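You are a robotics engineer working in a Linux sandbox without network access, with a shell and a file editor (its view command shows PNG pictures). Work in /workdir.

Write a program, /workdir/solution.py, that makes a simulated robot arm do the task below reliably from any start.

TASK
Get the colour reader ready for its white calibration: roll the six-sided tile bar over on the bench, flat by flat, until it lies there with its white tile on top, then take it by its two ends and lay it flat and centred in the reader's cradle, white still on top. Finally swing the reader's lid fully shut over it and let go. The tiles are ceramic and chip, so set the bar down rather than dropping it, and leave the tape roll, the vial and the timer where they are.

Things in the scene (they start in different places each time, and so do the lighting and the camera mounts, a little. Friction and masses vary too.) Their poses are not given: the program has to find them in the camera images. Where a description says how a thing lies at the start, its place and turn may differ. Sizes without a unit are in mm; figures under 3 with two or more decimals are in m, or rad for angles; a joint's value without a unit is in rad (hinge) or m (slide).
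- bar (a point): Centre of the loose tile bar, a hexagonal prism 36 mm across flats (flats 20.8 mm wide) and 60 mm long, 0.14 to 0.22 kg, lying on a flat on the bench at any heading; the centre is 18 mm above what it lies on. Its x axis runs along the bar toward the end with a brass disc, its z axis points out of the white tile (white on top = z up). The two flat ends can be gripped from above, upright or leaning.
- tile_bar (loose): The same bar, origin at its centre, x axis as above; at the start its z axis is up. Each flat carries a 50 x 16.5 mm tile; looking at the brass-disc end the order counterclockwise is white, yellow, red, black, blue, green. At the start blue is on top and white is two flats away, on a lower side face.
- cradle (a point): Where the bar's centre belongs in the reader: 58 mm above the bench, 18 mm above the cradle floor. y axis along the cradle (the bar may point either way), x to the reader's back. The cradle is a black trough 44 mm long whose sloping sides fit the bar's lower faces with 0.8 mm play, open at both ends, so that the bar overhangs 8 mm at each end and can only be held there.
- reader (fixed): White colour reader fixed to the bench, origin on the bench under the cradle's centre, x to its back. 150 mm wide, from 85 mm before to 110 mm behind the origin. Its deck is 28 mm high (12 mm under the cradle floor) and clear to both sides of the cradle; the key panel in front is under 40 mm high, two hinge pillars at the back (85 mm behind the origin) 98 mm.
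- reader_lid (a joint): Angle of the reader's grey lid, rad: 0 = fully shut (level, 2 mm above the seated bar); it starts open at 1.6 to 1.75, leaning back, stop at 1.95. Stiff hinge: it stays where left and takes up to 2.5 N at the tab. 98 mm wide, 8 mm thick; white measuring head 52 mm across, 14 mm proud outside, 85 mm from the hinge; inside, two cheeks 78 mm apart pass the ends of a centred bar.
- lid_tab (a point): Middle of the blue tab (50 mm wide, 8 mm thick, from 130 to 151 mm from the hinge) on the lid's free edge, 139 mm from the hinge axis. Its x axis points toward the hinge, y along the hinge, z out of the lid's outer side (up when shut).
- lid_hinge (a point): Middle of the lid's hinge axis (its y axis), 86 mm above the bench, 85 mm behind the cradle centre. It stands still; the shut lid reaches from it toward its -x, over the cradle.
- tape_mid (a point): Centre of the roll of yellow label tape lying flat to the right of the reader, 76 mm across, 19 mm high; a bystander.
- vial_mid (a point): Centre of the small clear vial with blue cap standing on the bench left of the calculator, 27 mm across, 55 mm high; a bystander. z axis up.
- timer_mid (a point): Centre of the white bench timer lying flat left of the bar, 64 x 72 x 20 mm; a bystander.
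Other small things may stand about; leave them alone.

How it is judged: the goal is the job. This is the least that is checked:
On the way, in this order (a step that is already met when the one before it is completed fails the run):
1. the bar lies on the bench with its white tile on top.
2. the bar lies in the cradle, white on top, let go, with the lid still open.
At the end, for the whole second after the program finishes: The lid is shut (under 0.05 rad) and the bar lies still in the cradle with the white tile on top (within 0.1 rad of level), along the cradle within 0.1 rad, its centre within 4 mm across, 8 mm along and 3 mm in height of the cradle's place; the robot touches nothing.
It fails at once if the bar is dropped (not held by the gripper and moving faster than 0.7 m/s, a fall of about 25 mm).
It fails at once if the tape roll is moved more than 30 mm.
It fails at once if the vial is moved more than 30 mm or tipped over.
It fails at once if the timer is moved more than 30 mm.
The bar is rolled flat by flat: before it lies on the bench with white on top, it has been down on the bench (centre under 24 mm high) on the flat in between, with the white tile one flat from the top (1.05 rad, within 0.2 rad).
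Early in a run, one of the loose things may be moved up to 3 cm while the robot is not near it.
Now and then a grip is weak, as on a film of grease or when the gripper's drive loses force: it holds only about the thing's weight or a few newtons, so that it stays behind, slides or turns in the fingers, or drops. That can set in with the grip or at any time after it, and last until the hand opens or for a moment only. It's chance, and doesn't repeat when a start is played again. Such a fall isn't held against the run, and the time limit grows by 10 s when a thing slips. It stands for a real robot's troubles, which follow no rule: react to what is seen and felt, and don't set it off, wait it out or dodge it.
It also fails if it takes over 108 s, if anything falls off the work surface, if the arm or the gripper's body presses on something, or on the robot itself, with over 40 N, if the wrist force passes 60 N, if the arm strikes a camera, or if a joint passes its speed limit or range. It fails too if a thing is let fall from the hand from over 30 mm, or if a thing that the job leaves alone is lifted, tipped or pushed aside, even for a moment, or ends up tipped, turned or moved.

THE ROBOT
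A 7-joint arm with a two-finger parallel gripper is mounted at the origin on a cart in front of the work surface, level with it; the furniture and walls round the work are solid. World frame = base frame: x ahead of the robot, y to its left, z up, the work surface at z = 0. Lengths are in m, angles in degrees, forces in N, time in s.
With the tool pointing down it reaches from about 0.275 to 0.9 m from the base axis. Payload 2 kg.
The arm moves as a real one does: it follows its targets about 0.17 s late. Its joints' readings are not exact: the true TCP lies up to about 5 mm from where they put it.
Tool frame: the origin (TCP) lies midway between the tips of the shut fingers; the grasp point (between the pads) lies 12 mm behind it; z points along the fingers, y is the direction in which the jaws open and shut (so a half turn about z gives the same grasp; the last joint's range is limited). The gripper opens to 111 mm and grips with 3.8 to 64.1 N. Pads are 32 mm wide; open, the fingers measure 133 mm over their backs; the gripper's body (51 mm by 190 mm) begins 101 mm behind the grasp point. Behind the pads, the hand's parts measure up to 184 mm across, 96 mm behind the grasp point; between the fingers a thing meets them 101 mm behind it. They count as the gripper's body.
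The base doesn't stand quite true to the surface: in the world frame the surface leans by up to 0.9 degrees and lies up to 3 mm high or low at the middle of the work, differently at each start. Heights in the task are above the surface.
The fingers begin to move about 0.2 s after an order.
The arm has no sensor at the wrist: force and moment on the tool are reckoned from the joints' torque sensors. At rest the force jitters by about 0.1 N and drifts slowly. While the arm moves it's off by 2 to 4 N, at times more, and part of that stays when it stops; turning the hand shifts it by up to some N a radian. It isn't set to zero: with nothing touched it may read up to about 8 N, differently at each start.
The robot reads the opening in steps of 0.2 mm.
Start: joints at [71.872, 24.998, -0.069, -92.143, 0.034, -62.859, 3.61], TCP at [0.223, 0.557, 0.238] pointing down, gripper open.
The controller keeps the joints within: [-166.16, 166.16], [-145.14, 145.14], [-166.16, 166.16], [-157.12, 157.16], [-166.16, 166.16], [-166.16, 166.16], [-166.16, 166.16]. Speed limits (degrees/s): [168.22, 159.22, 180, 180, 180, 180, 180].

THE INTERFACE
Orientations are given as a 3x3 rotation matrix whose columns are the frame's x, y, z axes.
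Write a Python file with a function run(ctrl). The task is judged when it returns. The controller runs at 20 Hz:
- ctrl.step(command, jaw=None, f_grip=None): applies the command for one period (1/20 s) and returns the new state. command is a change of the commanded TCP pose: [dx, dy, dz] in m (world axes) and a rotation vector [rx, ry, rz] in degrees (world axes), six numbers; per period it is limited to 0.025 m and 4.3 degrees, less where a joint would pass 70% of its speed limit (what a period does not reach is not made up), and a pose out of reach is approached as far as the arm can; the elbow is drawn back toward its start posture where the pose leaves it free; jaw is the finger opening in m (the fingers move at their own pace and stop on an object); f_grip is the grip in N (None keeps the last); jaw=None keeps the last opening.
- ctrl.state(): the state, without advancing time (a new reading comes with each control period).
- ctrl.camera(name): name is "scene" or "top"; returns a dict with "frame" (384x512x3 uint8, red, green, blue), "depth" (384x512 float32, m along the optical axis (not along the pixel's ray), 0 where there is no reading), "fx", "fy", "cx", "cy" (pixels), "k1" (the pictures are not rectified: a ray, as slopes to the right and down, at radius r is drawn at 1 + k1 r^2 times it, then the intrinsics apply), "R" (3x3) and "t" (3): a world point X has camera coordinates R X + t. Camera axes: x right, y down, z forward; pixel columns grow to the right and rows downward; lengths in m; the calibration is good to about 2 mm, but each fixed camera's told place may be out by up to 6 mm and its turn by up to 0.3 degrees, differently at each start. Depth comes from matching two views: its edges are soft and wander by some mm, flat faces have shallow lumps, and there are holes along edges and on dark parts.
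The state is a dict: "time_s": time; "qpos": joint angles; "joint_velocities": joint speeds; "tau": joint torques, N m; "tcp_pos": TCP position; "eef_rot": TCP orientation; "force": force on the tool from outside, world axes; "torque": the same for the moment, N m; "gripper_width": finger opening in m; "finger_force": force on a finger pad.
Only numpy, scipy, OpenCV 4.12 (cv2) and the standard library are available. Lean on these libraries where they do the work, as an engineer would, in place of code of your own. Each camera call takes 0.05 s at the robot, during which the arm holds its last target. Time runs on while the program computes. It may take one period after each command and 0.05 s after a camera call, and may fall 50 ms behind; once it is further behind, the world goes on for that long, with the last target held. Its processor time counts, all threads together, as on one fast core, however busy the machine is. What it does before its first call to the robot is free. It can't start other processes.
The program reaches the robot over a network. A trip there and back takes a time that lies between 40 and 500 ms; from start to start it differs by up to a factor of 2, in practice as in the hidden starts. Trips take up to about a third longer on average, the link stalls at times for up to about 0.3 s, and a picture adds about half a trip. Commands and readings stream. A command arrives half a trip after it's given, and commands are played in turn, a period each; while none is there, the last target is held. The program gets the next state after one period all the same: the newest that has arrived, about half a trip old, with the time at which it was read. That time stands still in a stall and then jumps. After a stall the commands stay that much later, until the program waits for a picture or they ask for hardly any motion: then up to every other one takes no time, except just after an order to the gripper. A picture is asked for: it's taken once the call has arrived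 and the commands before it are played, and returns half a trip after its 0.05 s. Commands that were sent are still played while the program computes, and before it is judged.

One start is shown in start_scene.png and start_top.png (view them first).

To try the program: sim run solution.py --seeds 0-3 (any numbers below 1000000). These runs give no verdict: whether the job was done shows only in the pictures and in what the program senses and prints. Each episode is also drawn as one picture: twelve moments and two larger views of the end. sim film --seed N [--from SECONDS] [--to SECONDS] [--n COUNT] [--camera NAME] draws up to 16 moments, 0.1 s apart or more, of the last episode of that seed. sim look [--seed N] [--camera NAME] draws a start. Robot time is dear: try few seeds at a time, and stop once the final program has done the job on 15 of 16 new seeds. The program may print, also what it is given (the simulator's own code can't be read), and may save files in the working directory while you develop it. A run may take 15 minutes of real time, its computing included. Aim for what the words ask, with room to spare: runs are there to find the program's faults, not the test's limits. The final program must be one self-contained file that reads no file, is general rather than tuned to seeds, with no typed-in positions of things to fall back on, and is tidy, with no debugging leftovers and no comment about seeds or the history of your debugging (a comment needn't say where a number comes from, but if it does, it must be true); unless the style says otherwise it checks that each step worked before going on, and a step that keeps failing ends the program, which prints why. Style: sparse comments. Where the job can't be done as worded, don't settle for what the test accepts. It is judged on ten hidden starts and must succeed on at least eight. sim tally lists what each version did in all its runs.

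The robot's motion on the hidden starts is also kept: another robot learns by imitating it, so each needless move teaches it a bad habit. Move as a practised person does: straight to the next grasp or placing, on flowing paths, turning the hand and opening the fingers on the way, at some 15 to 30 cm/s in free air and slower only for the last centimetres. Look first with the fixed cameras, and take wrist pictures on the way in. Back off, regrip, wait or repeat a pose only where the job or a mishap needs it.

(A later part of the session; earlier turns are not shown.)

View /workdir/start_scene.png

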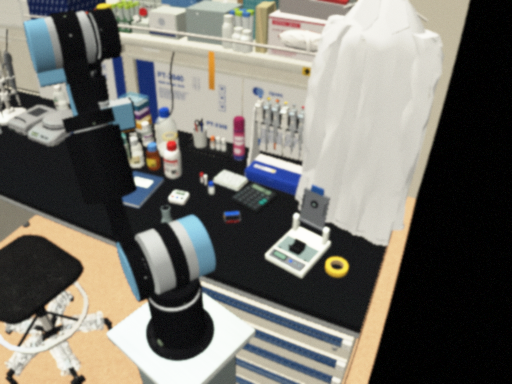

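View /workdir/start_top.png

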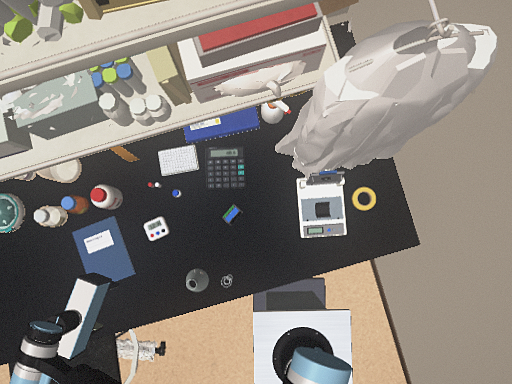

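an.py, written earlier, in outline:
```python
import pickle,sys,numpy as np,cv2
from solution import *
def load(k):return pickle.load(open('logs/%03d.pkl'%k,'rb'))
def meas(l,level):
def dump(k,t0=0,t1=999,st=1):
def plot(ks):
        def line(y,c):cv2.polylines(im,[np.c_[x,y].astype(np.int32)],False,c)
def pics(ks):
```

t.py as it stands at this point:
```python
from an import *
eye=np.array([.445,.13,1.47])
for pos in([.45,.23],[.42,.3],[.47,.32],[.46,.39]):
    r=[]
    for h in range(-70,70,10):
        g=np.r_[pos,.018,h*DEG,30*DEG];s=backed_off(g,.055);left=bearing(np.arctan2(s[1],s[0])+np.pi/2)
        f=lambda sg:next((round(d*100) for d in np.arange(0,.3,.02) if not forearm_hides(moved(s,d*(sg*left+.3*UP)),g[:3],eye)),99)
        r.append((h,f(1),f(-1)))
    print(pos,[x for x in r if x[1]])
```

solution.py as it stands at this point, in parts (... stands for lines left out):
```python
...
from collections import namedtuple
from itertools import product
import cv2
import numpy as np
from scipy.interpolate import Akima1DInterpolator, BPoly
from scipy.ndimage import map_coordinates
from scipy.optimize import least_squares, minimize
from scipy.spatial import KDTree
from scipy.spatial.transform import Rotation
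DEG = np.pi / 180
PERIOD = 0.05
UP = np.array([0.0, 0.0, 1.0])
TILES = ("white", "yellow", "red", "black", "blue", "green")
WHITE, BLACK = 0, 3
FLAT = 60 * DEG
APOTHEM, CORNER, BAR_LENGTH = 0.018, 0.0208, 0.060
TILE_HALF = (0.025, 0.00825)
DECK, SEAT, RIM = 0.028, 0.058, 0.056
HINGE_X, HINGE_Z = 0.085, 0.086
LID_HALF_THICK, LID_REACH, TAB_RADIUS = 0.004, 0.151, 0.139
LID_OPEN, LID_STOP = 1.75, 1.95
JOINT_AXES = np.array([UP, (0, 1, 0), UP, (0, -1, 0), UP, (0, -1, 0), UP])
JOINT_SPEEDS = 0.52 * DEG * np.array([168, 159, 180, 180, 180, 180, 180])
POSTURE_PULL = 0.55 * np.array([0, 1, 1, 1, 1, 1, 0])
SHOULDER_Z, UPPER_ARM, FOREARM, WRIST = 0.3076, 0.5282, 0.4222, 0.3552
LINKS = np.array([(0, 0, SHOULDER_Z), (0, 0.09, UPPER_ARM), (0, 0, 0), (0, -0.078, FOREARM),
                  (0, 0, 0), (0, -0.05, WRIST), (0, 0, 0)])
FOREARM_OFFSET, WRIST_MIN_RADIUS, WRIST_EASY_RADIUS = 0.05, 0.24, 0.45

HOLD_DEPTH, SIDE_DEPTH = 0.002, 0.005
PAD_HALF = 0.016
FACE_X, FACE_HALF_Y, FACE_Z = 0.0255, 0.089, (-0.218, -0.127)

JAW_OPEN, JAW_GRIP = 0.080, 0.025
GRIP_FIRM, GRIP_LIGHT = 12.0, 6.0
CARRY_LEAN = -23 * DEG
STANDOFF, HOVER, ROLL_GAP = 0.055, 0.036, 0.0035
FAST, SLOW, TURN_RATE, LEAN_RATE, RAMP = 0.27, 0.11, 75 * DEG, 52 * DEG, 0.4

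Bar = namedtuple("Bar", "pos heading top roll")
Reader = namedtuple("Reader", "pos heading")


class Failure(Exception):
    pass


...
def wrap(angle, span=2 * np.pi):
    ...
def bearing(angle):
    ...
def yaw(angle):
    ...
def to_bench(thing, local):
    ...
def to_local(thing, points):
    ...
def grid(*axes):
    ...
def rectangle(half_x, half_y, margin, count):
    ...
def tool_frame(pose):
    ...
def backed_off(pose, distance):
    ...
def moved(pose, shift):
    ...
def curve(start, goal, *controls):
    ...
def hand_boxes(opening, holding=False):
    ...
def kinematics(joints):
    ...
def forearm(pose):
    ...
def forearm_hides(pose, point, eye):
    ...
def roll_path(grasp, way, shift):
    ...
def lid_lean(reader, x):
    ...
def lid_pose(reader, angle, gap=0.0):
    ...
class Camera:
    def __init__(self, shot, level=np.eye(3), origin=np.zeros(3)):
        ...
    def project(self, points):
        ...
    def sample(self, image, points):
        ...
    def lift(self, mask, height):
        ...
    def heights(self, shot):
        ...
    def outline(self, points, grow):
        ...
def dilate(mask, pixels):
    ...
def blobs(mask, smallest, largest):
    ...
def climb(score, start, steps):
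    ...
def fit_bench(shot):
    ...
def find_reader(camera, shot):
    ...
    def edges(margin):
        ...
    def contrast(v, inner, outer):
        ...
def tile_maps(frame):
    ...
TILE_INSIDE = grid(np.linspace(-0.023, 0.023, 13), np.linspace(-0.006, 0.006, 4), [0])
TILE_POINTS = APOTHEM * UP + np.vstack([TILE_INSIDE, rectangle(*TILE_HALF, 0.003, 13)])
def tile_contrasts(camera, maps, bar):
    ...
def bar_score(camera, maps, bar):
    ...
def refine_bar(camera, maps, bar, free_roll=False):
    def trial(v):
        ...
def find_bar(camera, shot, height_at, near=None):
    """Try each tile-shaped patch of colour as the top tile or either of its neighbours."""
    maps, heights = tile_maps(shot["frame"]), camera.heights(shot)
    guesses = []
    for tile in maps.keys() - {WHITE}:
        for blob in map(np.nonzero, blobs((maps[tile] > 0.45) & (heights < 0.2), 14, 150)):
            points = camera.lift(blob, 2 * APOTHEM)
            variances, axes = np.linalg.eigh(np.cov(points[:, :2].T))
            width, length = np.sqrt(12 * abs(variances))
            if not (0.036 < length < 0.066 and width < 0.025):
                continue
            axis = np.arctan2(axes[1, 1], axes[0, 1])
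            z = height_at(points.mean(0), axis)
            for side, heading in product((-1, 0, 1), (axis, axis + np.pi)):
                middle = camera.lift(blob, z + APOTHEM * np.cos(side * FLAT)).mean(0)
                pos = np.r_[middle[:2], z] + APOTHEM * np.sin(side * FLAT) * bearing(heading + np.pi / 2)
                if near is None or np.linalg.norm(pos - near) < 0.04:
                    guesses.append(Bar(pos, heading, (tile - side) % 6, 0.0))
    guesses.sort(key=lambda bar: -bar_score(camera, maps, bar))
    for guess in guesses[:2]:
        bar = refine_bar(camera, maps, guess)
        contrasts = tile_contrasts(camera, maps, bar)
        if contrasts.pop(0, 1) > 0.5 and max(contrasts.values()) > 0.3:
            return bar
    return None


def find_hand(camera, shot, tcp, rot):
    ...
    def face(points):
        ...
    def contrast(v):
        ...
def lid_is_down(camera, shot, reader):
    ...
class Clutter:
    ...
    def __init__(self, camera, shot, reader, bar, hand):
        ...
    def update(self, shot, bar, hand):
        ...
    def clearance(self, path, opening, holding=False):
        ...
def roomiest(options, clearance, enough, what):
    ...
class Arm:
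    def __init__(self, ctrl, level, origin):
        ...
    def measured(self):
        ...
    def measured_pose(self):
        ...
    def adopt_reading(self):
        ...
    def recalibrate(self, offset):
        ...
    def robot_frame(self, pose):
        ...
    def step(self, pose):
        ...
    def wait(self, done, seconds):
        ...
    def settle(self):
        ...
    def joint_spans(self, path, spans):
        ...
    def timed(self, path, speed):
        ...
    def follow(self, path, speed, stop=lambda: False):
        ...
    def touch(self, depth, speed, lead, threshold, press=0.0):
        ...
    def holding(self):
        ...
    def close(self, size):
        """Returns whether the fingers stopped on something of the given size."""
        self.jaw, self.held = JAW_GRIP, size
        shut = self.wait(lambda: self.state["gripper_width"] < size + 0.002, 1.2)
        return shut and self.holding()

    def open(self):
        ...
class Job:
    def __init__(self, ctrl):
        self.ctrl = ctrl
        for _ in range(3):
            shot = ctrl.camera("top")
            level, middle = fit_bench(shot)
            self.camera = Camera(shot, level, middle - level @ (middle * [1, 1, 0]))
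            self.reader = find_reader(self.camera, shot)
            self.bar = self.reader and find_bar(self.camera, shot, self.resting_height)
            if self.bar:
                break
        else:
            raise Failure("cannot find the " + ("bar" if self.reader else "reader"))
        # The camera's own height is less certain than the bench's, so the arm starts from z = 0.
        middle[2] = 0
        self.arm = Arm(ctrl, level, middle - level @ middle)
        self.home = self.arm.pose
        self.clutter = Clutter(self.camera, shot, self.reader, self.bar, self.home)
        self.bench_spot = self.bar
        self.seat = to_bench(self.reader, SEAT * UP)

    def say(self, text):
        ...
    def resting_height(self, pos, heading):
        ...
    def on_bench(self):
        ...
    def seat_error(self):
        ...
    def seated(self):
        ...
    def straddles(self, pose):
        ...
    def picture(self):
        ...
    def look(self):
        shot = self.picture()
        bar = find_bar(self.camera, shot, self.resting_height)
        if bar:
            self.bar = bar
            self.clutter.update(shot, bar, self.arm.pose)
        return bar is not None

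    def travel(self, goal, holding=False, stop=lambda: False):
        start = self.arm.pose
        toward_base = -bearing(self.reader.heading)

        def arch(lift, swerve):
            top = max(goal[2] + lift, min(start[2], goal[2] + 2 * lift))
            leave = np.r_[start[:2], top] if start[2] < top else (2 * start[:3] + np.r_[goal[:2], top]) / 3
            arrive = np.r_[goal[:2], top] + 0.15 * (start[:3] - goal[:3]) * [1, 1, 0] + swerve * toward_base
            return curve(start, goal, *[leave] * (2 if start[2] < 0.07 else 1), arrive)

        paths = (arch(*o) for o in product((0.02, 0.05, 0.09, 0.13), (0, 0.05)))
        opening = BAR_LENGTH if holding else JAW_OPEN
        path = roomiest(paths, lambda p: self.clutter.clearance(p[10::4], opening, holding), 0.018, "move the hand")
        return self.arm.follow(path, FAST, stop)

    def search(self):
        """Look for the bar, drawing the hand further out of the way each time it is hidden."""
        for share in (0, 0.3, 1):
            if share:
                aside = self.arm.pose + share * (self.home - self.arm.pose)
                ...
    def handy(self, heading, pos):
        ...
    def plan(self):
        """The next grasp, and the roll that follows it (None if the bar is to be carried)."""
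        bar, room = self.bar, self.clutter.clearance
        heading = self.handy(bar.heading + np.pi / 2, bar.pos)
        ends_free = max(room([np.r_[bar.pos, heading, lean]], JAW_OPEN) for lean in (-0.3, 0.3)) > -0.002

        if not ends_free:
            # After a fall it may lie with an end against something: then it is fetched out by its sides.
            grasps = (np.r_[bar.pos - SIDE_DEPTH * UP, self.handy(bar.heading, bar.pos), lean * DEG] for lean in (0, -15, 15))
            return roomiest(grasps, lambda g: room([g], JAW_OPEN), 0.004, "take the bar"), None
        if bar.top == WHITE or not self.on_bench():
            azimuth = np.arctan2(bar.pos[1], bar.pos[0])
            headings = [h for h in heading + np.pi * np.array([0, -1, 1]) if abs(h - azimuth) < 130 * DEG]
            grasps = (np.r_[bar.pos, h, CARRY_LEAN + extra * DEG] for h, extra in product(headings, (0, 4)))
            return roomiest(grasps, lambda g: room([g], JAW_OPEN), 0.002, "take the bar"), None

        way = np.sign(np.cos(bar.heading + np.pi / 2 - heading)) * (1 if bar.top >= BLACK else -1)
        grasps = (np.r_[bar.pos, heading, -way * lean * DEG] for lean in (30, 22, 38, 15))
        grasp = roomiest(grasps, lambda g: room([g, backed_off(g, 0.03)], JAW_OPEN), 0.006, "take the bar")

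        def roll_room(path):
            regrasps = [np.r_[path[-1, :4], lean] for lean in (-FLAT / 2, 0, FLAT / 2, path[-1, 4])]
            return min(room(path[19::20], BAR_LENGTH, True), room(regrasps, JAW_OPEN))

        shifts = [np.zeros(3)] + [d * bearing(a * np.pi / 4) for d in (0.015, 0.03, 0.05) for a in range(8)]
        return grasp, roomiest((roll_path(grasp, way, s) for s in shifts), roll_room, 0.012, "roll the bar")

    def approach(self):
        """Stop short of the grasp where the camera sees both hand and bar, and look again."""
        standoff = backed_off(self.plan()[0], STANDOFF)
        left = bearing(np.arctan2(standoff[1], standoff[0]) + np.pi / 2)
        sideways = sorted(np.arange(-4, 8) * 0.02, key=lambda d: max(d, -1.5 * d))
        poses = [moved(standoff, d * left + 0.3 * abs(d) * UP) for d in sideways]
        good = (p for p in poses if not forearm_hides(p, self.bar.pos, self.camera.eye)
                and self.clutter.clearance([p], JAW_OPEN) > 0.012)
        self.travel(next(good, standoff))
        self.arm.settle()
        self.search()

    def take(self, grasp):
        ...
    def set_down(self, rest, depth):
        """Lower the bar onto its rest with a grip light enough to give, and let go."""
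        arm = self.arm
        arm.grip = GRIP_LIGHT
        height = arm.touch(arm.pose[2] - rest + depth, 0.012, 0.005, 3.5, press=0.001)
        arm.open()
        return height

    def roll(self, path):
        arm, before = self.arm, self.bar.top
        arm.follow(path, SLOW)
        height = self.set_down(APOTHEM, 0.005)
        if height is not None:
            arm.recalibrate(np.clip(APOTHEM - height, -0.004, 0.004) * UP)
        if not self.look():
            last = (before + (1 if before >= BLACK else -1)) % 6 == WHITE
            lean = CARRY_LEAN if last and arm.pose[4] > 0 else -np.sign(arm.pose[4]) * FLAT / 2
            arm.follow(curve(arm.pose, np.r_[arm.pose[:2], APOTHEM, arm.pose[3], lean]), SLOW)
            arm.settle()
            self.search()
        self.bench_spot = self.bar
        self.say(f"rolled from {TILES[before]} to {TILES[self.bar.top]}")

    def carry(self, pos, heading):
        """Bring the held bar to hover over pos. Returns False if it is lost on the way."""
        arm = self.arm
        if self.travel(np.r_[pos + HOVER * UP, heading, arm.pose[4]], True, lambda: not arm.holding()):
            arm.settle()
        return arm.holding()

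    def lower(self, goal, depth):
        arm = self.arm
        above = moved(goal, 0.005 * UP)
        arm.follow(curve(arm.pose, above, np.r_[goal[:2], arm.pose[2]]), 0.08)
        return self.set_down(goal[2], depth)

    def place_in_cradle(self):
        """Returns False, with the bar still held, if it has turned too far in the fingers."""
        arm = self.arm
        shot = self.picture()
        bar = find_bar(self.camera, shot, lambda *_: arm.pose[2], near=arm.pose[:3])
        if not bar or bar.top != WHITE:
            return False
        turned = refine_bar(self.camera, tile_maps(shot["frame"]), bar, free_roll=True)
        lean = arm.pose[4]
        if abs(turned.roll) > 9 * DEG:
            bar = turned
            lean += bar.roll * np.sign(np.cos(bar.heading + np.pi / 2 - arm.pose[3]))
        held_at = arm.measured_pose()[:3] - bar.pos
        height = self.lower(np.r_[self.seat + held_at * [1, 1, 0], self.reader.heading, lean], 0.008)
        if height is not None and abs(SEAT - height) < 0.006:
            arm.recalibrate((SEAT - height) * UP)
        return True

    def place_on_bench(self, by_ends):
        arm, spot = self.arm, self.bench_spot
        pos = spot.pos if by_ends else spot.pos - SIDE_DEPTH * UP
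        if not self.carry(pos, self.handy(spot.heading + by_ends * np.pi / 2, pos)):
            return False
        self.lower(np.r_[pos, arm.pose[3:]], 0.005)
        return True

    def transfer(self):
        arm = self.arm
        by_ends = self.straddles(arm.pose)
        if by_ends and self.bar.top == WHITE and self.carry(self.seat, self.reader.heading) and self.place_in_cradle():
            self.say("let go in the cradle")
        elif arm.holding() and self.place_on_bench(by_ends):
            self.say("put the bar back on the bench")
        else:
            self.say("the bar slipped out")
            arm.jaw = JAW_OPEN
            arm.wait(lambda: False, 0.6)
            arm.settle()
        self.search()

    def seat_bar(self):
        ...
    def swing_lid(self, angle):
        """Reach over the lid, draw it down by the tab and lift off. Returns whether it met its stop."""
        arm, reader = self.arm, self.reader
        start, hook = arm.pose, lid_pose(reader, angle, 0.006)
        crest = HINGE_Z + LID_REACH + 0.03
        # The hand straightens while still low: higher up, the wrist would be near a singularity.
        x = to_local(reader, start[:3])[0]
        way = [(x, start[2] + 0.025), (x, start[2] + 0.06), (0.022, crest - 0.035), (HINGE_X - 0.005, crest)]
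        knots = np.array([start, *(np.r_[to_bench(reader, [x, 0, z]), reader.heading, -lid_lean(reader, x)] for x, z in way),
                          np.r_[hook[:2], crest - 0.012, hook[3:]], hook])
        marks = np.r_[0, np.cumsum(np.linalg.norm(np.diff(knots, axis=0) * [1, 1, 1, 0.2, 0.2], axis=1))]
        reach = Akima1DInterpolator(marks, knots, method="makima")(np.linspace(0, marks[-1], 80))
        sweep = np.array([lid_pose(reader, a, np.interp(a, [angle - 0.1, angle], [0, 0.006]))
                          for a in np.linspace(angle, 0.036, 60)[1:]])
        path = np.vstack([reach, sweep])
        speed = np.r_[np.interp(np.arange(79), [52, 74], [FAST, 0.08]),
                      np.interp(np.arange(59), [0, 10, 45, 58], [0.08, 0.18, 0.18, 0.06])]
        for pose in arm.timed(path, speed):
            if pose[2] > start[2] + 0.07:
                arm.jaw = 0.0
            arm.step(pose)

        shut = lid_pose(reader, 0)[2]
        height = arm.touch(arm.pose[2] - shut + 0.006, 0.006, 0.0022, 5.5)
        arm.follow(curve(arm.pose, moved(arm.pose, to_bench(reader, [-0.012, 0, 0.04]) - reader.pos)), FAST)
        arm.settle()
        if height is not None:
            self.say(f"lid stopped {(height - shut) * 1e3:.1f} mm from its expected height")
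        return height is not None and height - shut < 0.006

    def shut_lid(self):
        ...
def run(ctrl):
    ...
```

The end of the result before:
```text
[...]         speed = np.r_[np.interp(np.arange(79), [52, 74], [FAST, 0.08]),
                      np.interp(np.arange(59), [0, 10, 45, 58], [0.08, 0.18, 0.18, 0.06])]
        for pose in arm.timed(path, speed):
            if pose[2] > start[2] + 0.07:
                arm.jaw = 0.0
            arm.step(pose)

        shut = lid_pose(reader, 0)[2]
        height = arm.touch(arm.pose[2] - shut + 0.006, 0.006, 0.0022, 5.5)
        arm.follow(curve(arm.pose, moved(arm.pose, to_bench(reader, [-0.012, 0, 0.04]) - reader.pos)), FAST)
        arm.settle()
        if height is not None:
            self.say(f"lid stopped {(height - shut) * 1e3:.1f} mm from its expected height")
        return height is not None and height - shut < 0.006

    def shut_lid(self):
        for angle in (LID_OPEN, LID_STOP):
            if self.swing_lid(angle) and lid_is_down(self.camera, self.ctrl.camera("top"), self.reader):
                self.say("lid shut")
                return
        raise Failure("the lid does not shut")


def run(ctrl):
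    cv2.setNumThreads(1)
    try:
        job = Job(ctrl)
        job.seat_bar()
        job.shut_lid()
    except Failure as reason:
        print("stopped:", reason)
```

```bash
cd /workdir; python3 - <<'E'
s=open('solution.py').read()
def rep(a,b):
    global s
    assert s.count(a)==1,a
    s=s.replace(a,b)
rep("HOLD_DEPTH, SIDE_DEPTH = 0.002, 0.005","HOLD_DEPTH, SIDE_DEPTH = 0.001, 0.006")
rep("0.055, 0.036, 0.0035","0.055, 0.020, 0.0035")
rep("np.arange(-4, 8) * 0.02","np.arange(-6, 9) * 0.02")
rep("""        paths = (arch(*o) for o in product((0.02, 0.05, 0.09, 0.13), (0, 0.05)))
        opening = BAR_LENGTH if holding else JAW_OPEN
        path = roomiest(paths, lambda p: self.clutter.clearance(p[10::4], opening, holding), 0.018, "move the hand")
        return self.arm.follow(path, FAST, stop)
""","""        paths = (arch(*option) for option in product((0.035, 0.06, 0.09, 0.13), (0, 0.05)))
        opening = BAR_LENGTH if holding else JAW_OPEN
        path = roomiest(paths, lambda p: self.clutter.clearance(p[10:-4:3], opening, holding), 0.016, "move the hand")
        return self.arm.follow(path, FAST, lambda: holding and not self.arm.holding())
""")
rep("def travel(self, goal, holding=False, stop=lambda: False):","def travel(self, goal, holding=False):")
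rep("True, lambda: not arm.holding()):","holding=True):")
rep("""        shut = self.wait(lambda: self.state["gripper_width"] < size + 0.002, 1.2)
        return shut and self.holding()
""","""        shut = self.wait(lambda: self.state["gripper_width"] < size + 0.002
                         and (self.state["finger_force"] > 0.5 or not self.holding()), 1.2)
        return shut and self.holding()
""")
rep("""        arm.grip = GRIP_LIGHT
        height = arm.touch(arm.pose[2] - rest + depth, 0.012, 0.005, 3.5, press=0.001)
""","""        arm.grip = GRIP_LIGHT
        height = arm.touch(arm.pose[2] - rest + depth, 0.012, 0.005, 3.5, press=0.001) if arm.holding() else None
""")
rep("self.set_down(APOTHEM, 0.005)","self.set_down(APOTHEM, 0.0045)")
rep("""arm.pose[2]]), 0.08)
""","""arm.pose[2]]), 0.06, lambda: not arm.holding())
""")
rep("if not bar or bar.top != WHITE:","if not (arm.holding() and bar and bar.top == WHITE):")
rep('''"""Returns False, with the bar still held, if it has turned too far in the fingers."""''','''"""Returns False, without letting go, unless the bar is seen in the hand with white on top."""''')
i=s.index("    def place_on_bench(");j=s.index("    def transfer")
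s=s[:i]+'''    def place_on_bench(self, by_ends):
        """Lay the bar at or near its last good place on the bench."""
        arm, last = self.arm, self.bench_spot
        across = last.heading + np.pi / 2

        def room(pos):
            return self.clutter.clearance([np.r_[pos, across, lean] for lean in (-FLAT / 2, 0, FLAT / 2)], JAW_OPEN)

        pos = roomiest((last.pos + shift for shift in SHIFTS), room, 0.015, "put the bar down")
        pos = pos if by_ends else pos - SIDE_DEPTH * UP
        if not self.carry(pos, self.handy(across if by_ends else last.heading, pos)):
            return False
        self.lower(np.r_[pos, arm.pose[3:]], 0.0045)
        return True

'''+s[j:]
rep("""        shifts = [np.zeros(3)] + [d * bearing(a * np.pi / 4) for d in (0.015, 0.03, 0.05) for a in range(8)]
""","")
rep("for s in shifts)","for s in SHIFTS)")
rep("""
Bar = namedtuple""","""SHIFTS = [np.zeros(3)] + [d * np.array([np.cos(a), np.sin(a), 0])
                          for d in (0.015, 0.03, 0.05) for a in np.arange(0, 360, 45) * DEG]

Bar = namedtuple""")
rep("self.bench_spot = self.bar\n        self.say","if self.on_bench():\n            self.bench_spot = self.bar\n        self.say")
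rep("""        x = to_local(reader, start[:3])[0]
        way = [(x, start[2] + 0.025), (x, start[2] + 0.06),""","""        front, low = np.clip(to_local(reader, start[:3])[0], -0.06, 0), min(start[2], 0.14)
        way = [(front, low + 0.025), (front, low + 0.06),""")
rep("if pose[2] > start[2] + 0.07:","if pose[2] > SEAT + 0.07:")
rep("(heights < 0.2), 14, 150)","(heights < 0.13), 14, 150)")
rep("0.036 < length","0.04 < length")
rep("""        if contrasts.pop(0, 1) > 0.5 and max(contrasts.values()) > 0.3:
            return bar
""","""        if sum(value > (0.3 if side else 0.5) for side, value in contrasts.items()) >= 2 and contrasts.get(0, 1) > 0.5:
            return bar
""")
open('solution.py','w').write(s)
E
cat > t.py <<'E'
from an import *
import os
for k in range(len(os.listdir('logs'))):
    L,P,level=load(k);shot=P[0][0];lv,mid=fit_bench(shot);cam=Camera(shot,lv,mid-lv@(mid*[1,1,0]));rd=find_reader(cam,shot)
    j=Job.__new__(Job);j.reader=rd;r=[]
    for c,s,i in P:
        b=find_bar(cam,c,j.resting_height);t='-'
        if b:
            t=TILES[b.top][0]+'%.2f'%sorted(tile_contrasts(cam,tile_maps(c['frame']),b).values())[-2]
            if b.top==0:t+='(%+.0f)'%(refine_bar(cam,tile_maps(c['frame']),b,True).roll/DEG)
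            c=dict(c);c['frame']=c['frame'].copy();c['frame'][cam.outline(to_bench(b,grid([-.03,.03],[-.02,.02],[-.02,.04])),2)]=35
            if find_bar(cam,c,j.resting_height):t+='FALSE'
        r.append(t)
    print(k,*r)
E
OMP_NUM_THREADS=1 python3 t.py
python3 - <<'E'
s=open('/workdir/solution.py').read();t=open('/workdir/tail.py').read()
a=s.replace("(1 if bar.top >= BLACK else -1)","-1");assert a!=s
open('/workdir/devA.py','w').write(a+t)
b=s+'''
_pc=Job.place_in_cradle;_n=[0]
def _bad(self):
    _n[0]+=1
    if _n[0]>1:return _pc(self)
    arm=self.arm;self.picture();p=to_bench(self.reader,[0.0,0.068,DECK+APOTHEM+.002])
    arm.follow(curve(arm.pose,np.r_[p+.04*UP,arm.pose[3:]]),.1);self.lower(np.r_[p,arm.pose[3:]],.008)
    arm.follow(curve(arm.pose,moved(arm.pose,.05*UP)),.1);arm.settle();self.clutter.fixed=np.vstack([self.clutter.fixed]);return True
Job.place_in_cradle=_bad
'''
b=b.replace("p=to_bench(self.reader,[0.0,0.068,DECK+APOTHEM+.002])","p=to_bench(self.reader,[0.0,0.068,DECK+APOTHEM+.002]);JO=globals()['JAW_OPEN'];globals()['JAW_OPEN']=.066").replace("arm.settle();self.clutter.fixed=np.vstack([self.clutter.fixed]);","arm.settle();globals()['JAW_OPEN']=JO;arm.jaw=JO;arm.wait(lambda:False,.5);")
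open('/workdir/devB.py','w').write(b+t)
E
sim run devA.py --seeds 9-9; sim run devB.py --seeds 10-10
```

```text
0 b0.64 b0.64 g0.53 w0.66(+1) w0.68(-0) w0.68(-0) -
1 b0.67 b0.66 g0.67
2 b0.75 b0.59 g0.64 w0.78(-0) w0.72(-1) w0.71(-1) -
3 b0.69 b0.71 g0.61 w0.70(-2) w0.69(-0) w0.73(-2) -
4 b0.71 b0.71 g0.51 w0.70(-0) w0.68(+0) w0.69(-0)
5 b0.71 b0.72 g0.51 w0.69(-1) w0.67(-1) w0.66(-1) -
6 b0.67 b0.65 g0.65 w0.69(-2) w0.69(-0) w0.67(-2) -
7 b0.64 b0.63 g0.58 w0.66(+0) w0.64(-1) w0.60(-1) -
8 b0.67 b0.68 g0.70 w0.74(+1) w0.73(+1) w0.75(+1) -
9 b0.73 b0.75 g0.62 w0.72(+0) w0.66(-1) w0.71(-2) -
10 b0.67 b0.68 g0.64 w0.74(-1) - w0.78(+1) w0.78(+0) w0.71(+2) w0.73(+1) -
seed 9: ran (39.8 s, 0.78 s of it while the program computed)
  peaks (forces smoothed over 0.04 s; joint_speed as a share of its limit): {'wrist_N': 20.59, 'joint_speed': 0.5}
  printed:
      8.0 s  rolled from blue to black
     13.2 s  rolled from black to red
     18.5 s  rolled from red to yellow
     23.8 s  rolled from yellow to white
     30.7 s  let go in the cradle
     30.9 s  bar seated: 0.5 mm across, 0.1 mm along, -0.00 rad askew
     38.2 s  lid stopped -1.7 mm from its expected height
     38.2 s  lid shut
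    log 11
seed 9 drawn, picture: /workdir/pics/film_22_9.png
1 run
seed 10: ran (39.98 s, 0.72 s of it while the program computed)
  peaks (forces smoothed over 0.04 s; joint_speed as a share of its limit): {'wrist_N': 21.65, 'joint_speed': 0.51}
  printed:
      8.1 s  rolled from blue to green
     12.9 s  rolled from green to white
     22.2 s  let go in the cradle
     29.5 s  let go in the cradle
     29.8 s  bar seated: 0.2 mm across, -0.8 mm along, -0.01 rad askew
     38.2 s  lid stopped -4.3 mm from its expected height
     38.2 s  lid shut
    log 12
seed 10 drawn, picture: /workdir/pics/film_23_10.png
1 run
```

```bash
cd /workdir; python3 -c "
from an import *
np.set_printoptions(suppress=True,linewidth=200)
K=[11,12]
for k in K:survey(k)
plot(K);pics(K)"
```

View /workdir/pics/p.png

View /workdir/pics/q.png

```text
log 11 reader [ 0.487 -0.014] 8 tilt [0.28 0.44]
  t3.3 [ 64. -30.] [5.5 5.3] depth dz -2.5 z0 0.0 res [-0.2  1.   0.4  0.1 -0. ] q [ -10.   25.   45. -138.   42.    0.  -78.]
  t8.0 [65. 30.] [4.6 5.2] depth dz -2.4 z0 -0.1 res [ 0.2  0.3  0.1 -0.  -0. ] q [ 48.  55.  -5. -80.  -6. -74. -16.]
  t13.2 [64. 30.] [4.5 5.1] depth dz 2.3 z0 -1.3 res [ 0.2  0.2 -0.2 -0.   0. ] q [ 47.  56.  -1. -77.  -9. -76. -14.]
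  t18.5 [65. 30.] [4.6 5.2] depth dz -1.4 z0 -0.9 res [ 0.3  0.3 -0.1  0.  -0. ] q [ 47.  56.   0. -77.  -9. -77. -13.]
  t23.8 [65. 30.] [4.6 5.1] depth dz 0.8 z0 -0.8 res [ 0.1  0.1 -0.2 -0.   0. ] q [ 46.  56.  -0. -78. -10. -76. -14.]
  t28.7 [  8. -23.] [5.8 3.8] depth dz -0.1 z0 -0.9 res [ 0.3  1.6  0.4  0.1 -0.1] q [  -5.   20.    6. -136.   17.   -1.  -25.]
  t30.9 [  8. -23.] [6.  3.6] depth dz -1.5 z0 -0.9 res [ 0.3  0.4  0.2 -0.  -0.1] q [  -6.   23.    8. -138.   15.    3.  -22.]
  t38.4 [ 8. -8.] None depth dz nan z0 -1.0 res [ 0.1  0.6 -0.   0.  -0. ] q [  10.   15.  -10. -128.    6.  -30.  -13.]
log 12 reader [ 0.468 -0.034] -10 tilt [ 0.26 -0.63]
  t3.4 [34. 30.] [-0.4  5.9] depth dz -3.7 z0 0.0 res [ 0.3  0.5  0.8  0.  -0.1] q [ 31.  47.  -3. -87.   0. -75.  -5.]
  t8.1 [ 34. -30.] [0.1 4.2] depth dz -9.1 z0 0.1 res [-0.2 -0.1  0.3  0.  -0. ] q [  10.   31.   17. -149.    4.   28.  -16.]
  t12.9 [ 35. -30.] [0.7 4.5] depth dz -6.8 z0 -1.6 res [-0.2  0.   0.4  0.  -0. ] q [   7.   30.   19. -152.    3.   30.  -17.]
  t16.7 [-10. -23.] [0.5 6. ] depth dz -6.5 z0 -5.0 res [ 0.2  0.8  0.5  0.1 -0. ] q [  13.   23.  -11. -135.   19.   -0.   -6.]
  t22.5 [-10. -23.] [-0.  5.] depth dz -4.9 z0 -5.0 res [ 0.1 -0.2  0.5 -0.  -0. ] q [  33.   25.  -23. -131.   13.   -4.   11.]
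  t24.0 [-10. -19.] [-0.3  4.6] depth dz -0.0 z0 -5.0 res [ 0.   0.3  0.4  0.  -0. ] q [  33.   24.  -22. -130.   11.  -10.   14.]
  t27.5 [-10. -19.] [0.5 5.6] depth dz -6.7 z0 -5.0 res [ 0.3  0.5  0.8  0.1 -0.1] q [  12.   23.  -11. -133.   11.   -6.    2.]
  t29.8 [-10. -19.] [-0.3  4.9] depth dz -14.2 z0 -5.0 res [-0.1  0.1  0.2 -0.  -0. ] q [   9.   25.   -9. -134.   11.   -3.    1.]
  t38.6 [-10.  -8.] None depth dz nan z0 -7.7 res [-0.1 -0.1  0.1 -0.   0. ] q [  12.   14.  -11. -129.    4.  -29.    8.]
```

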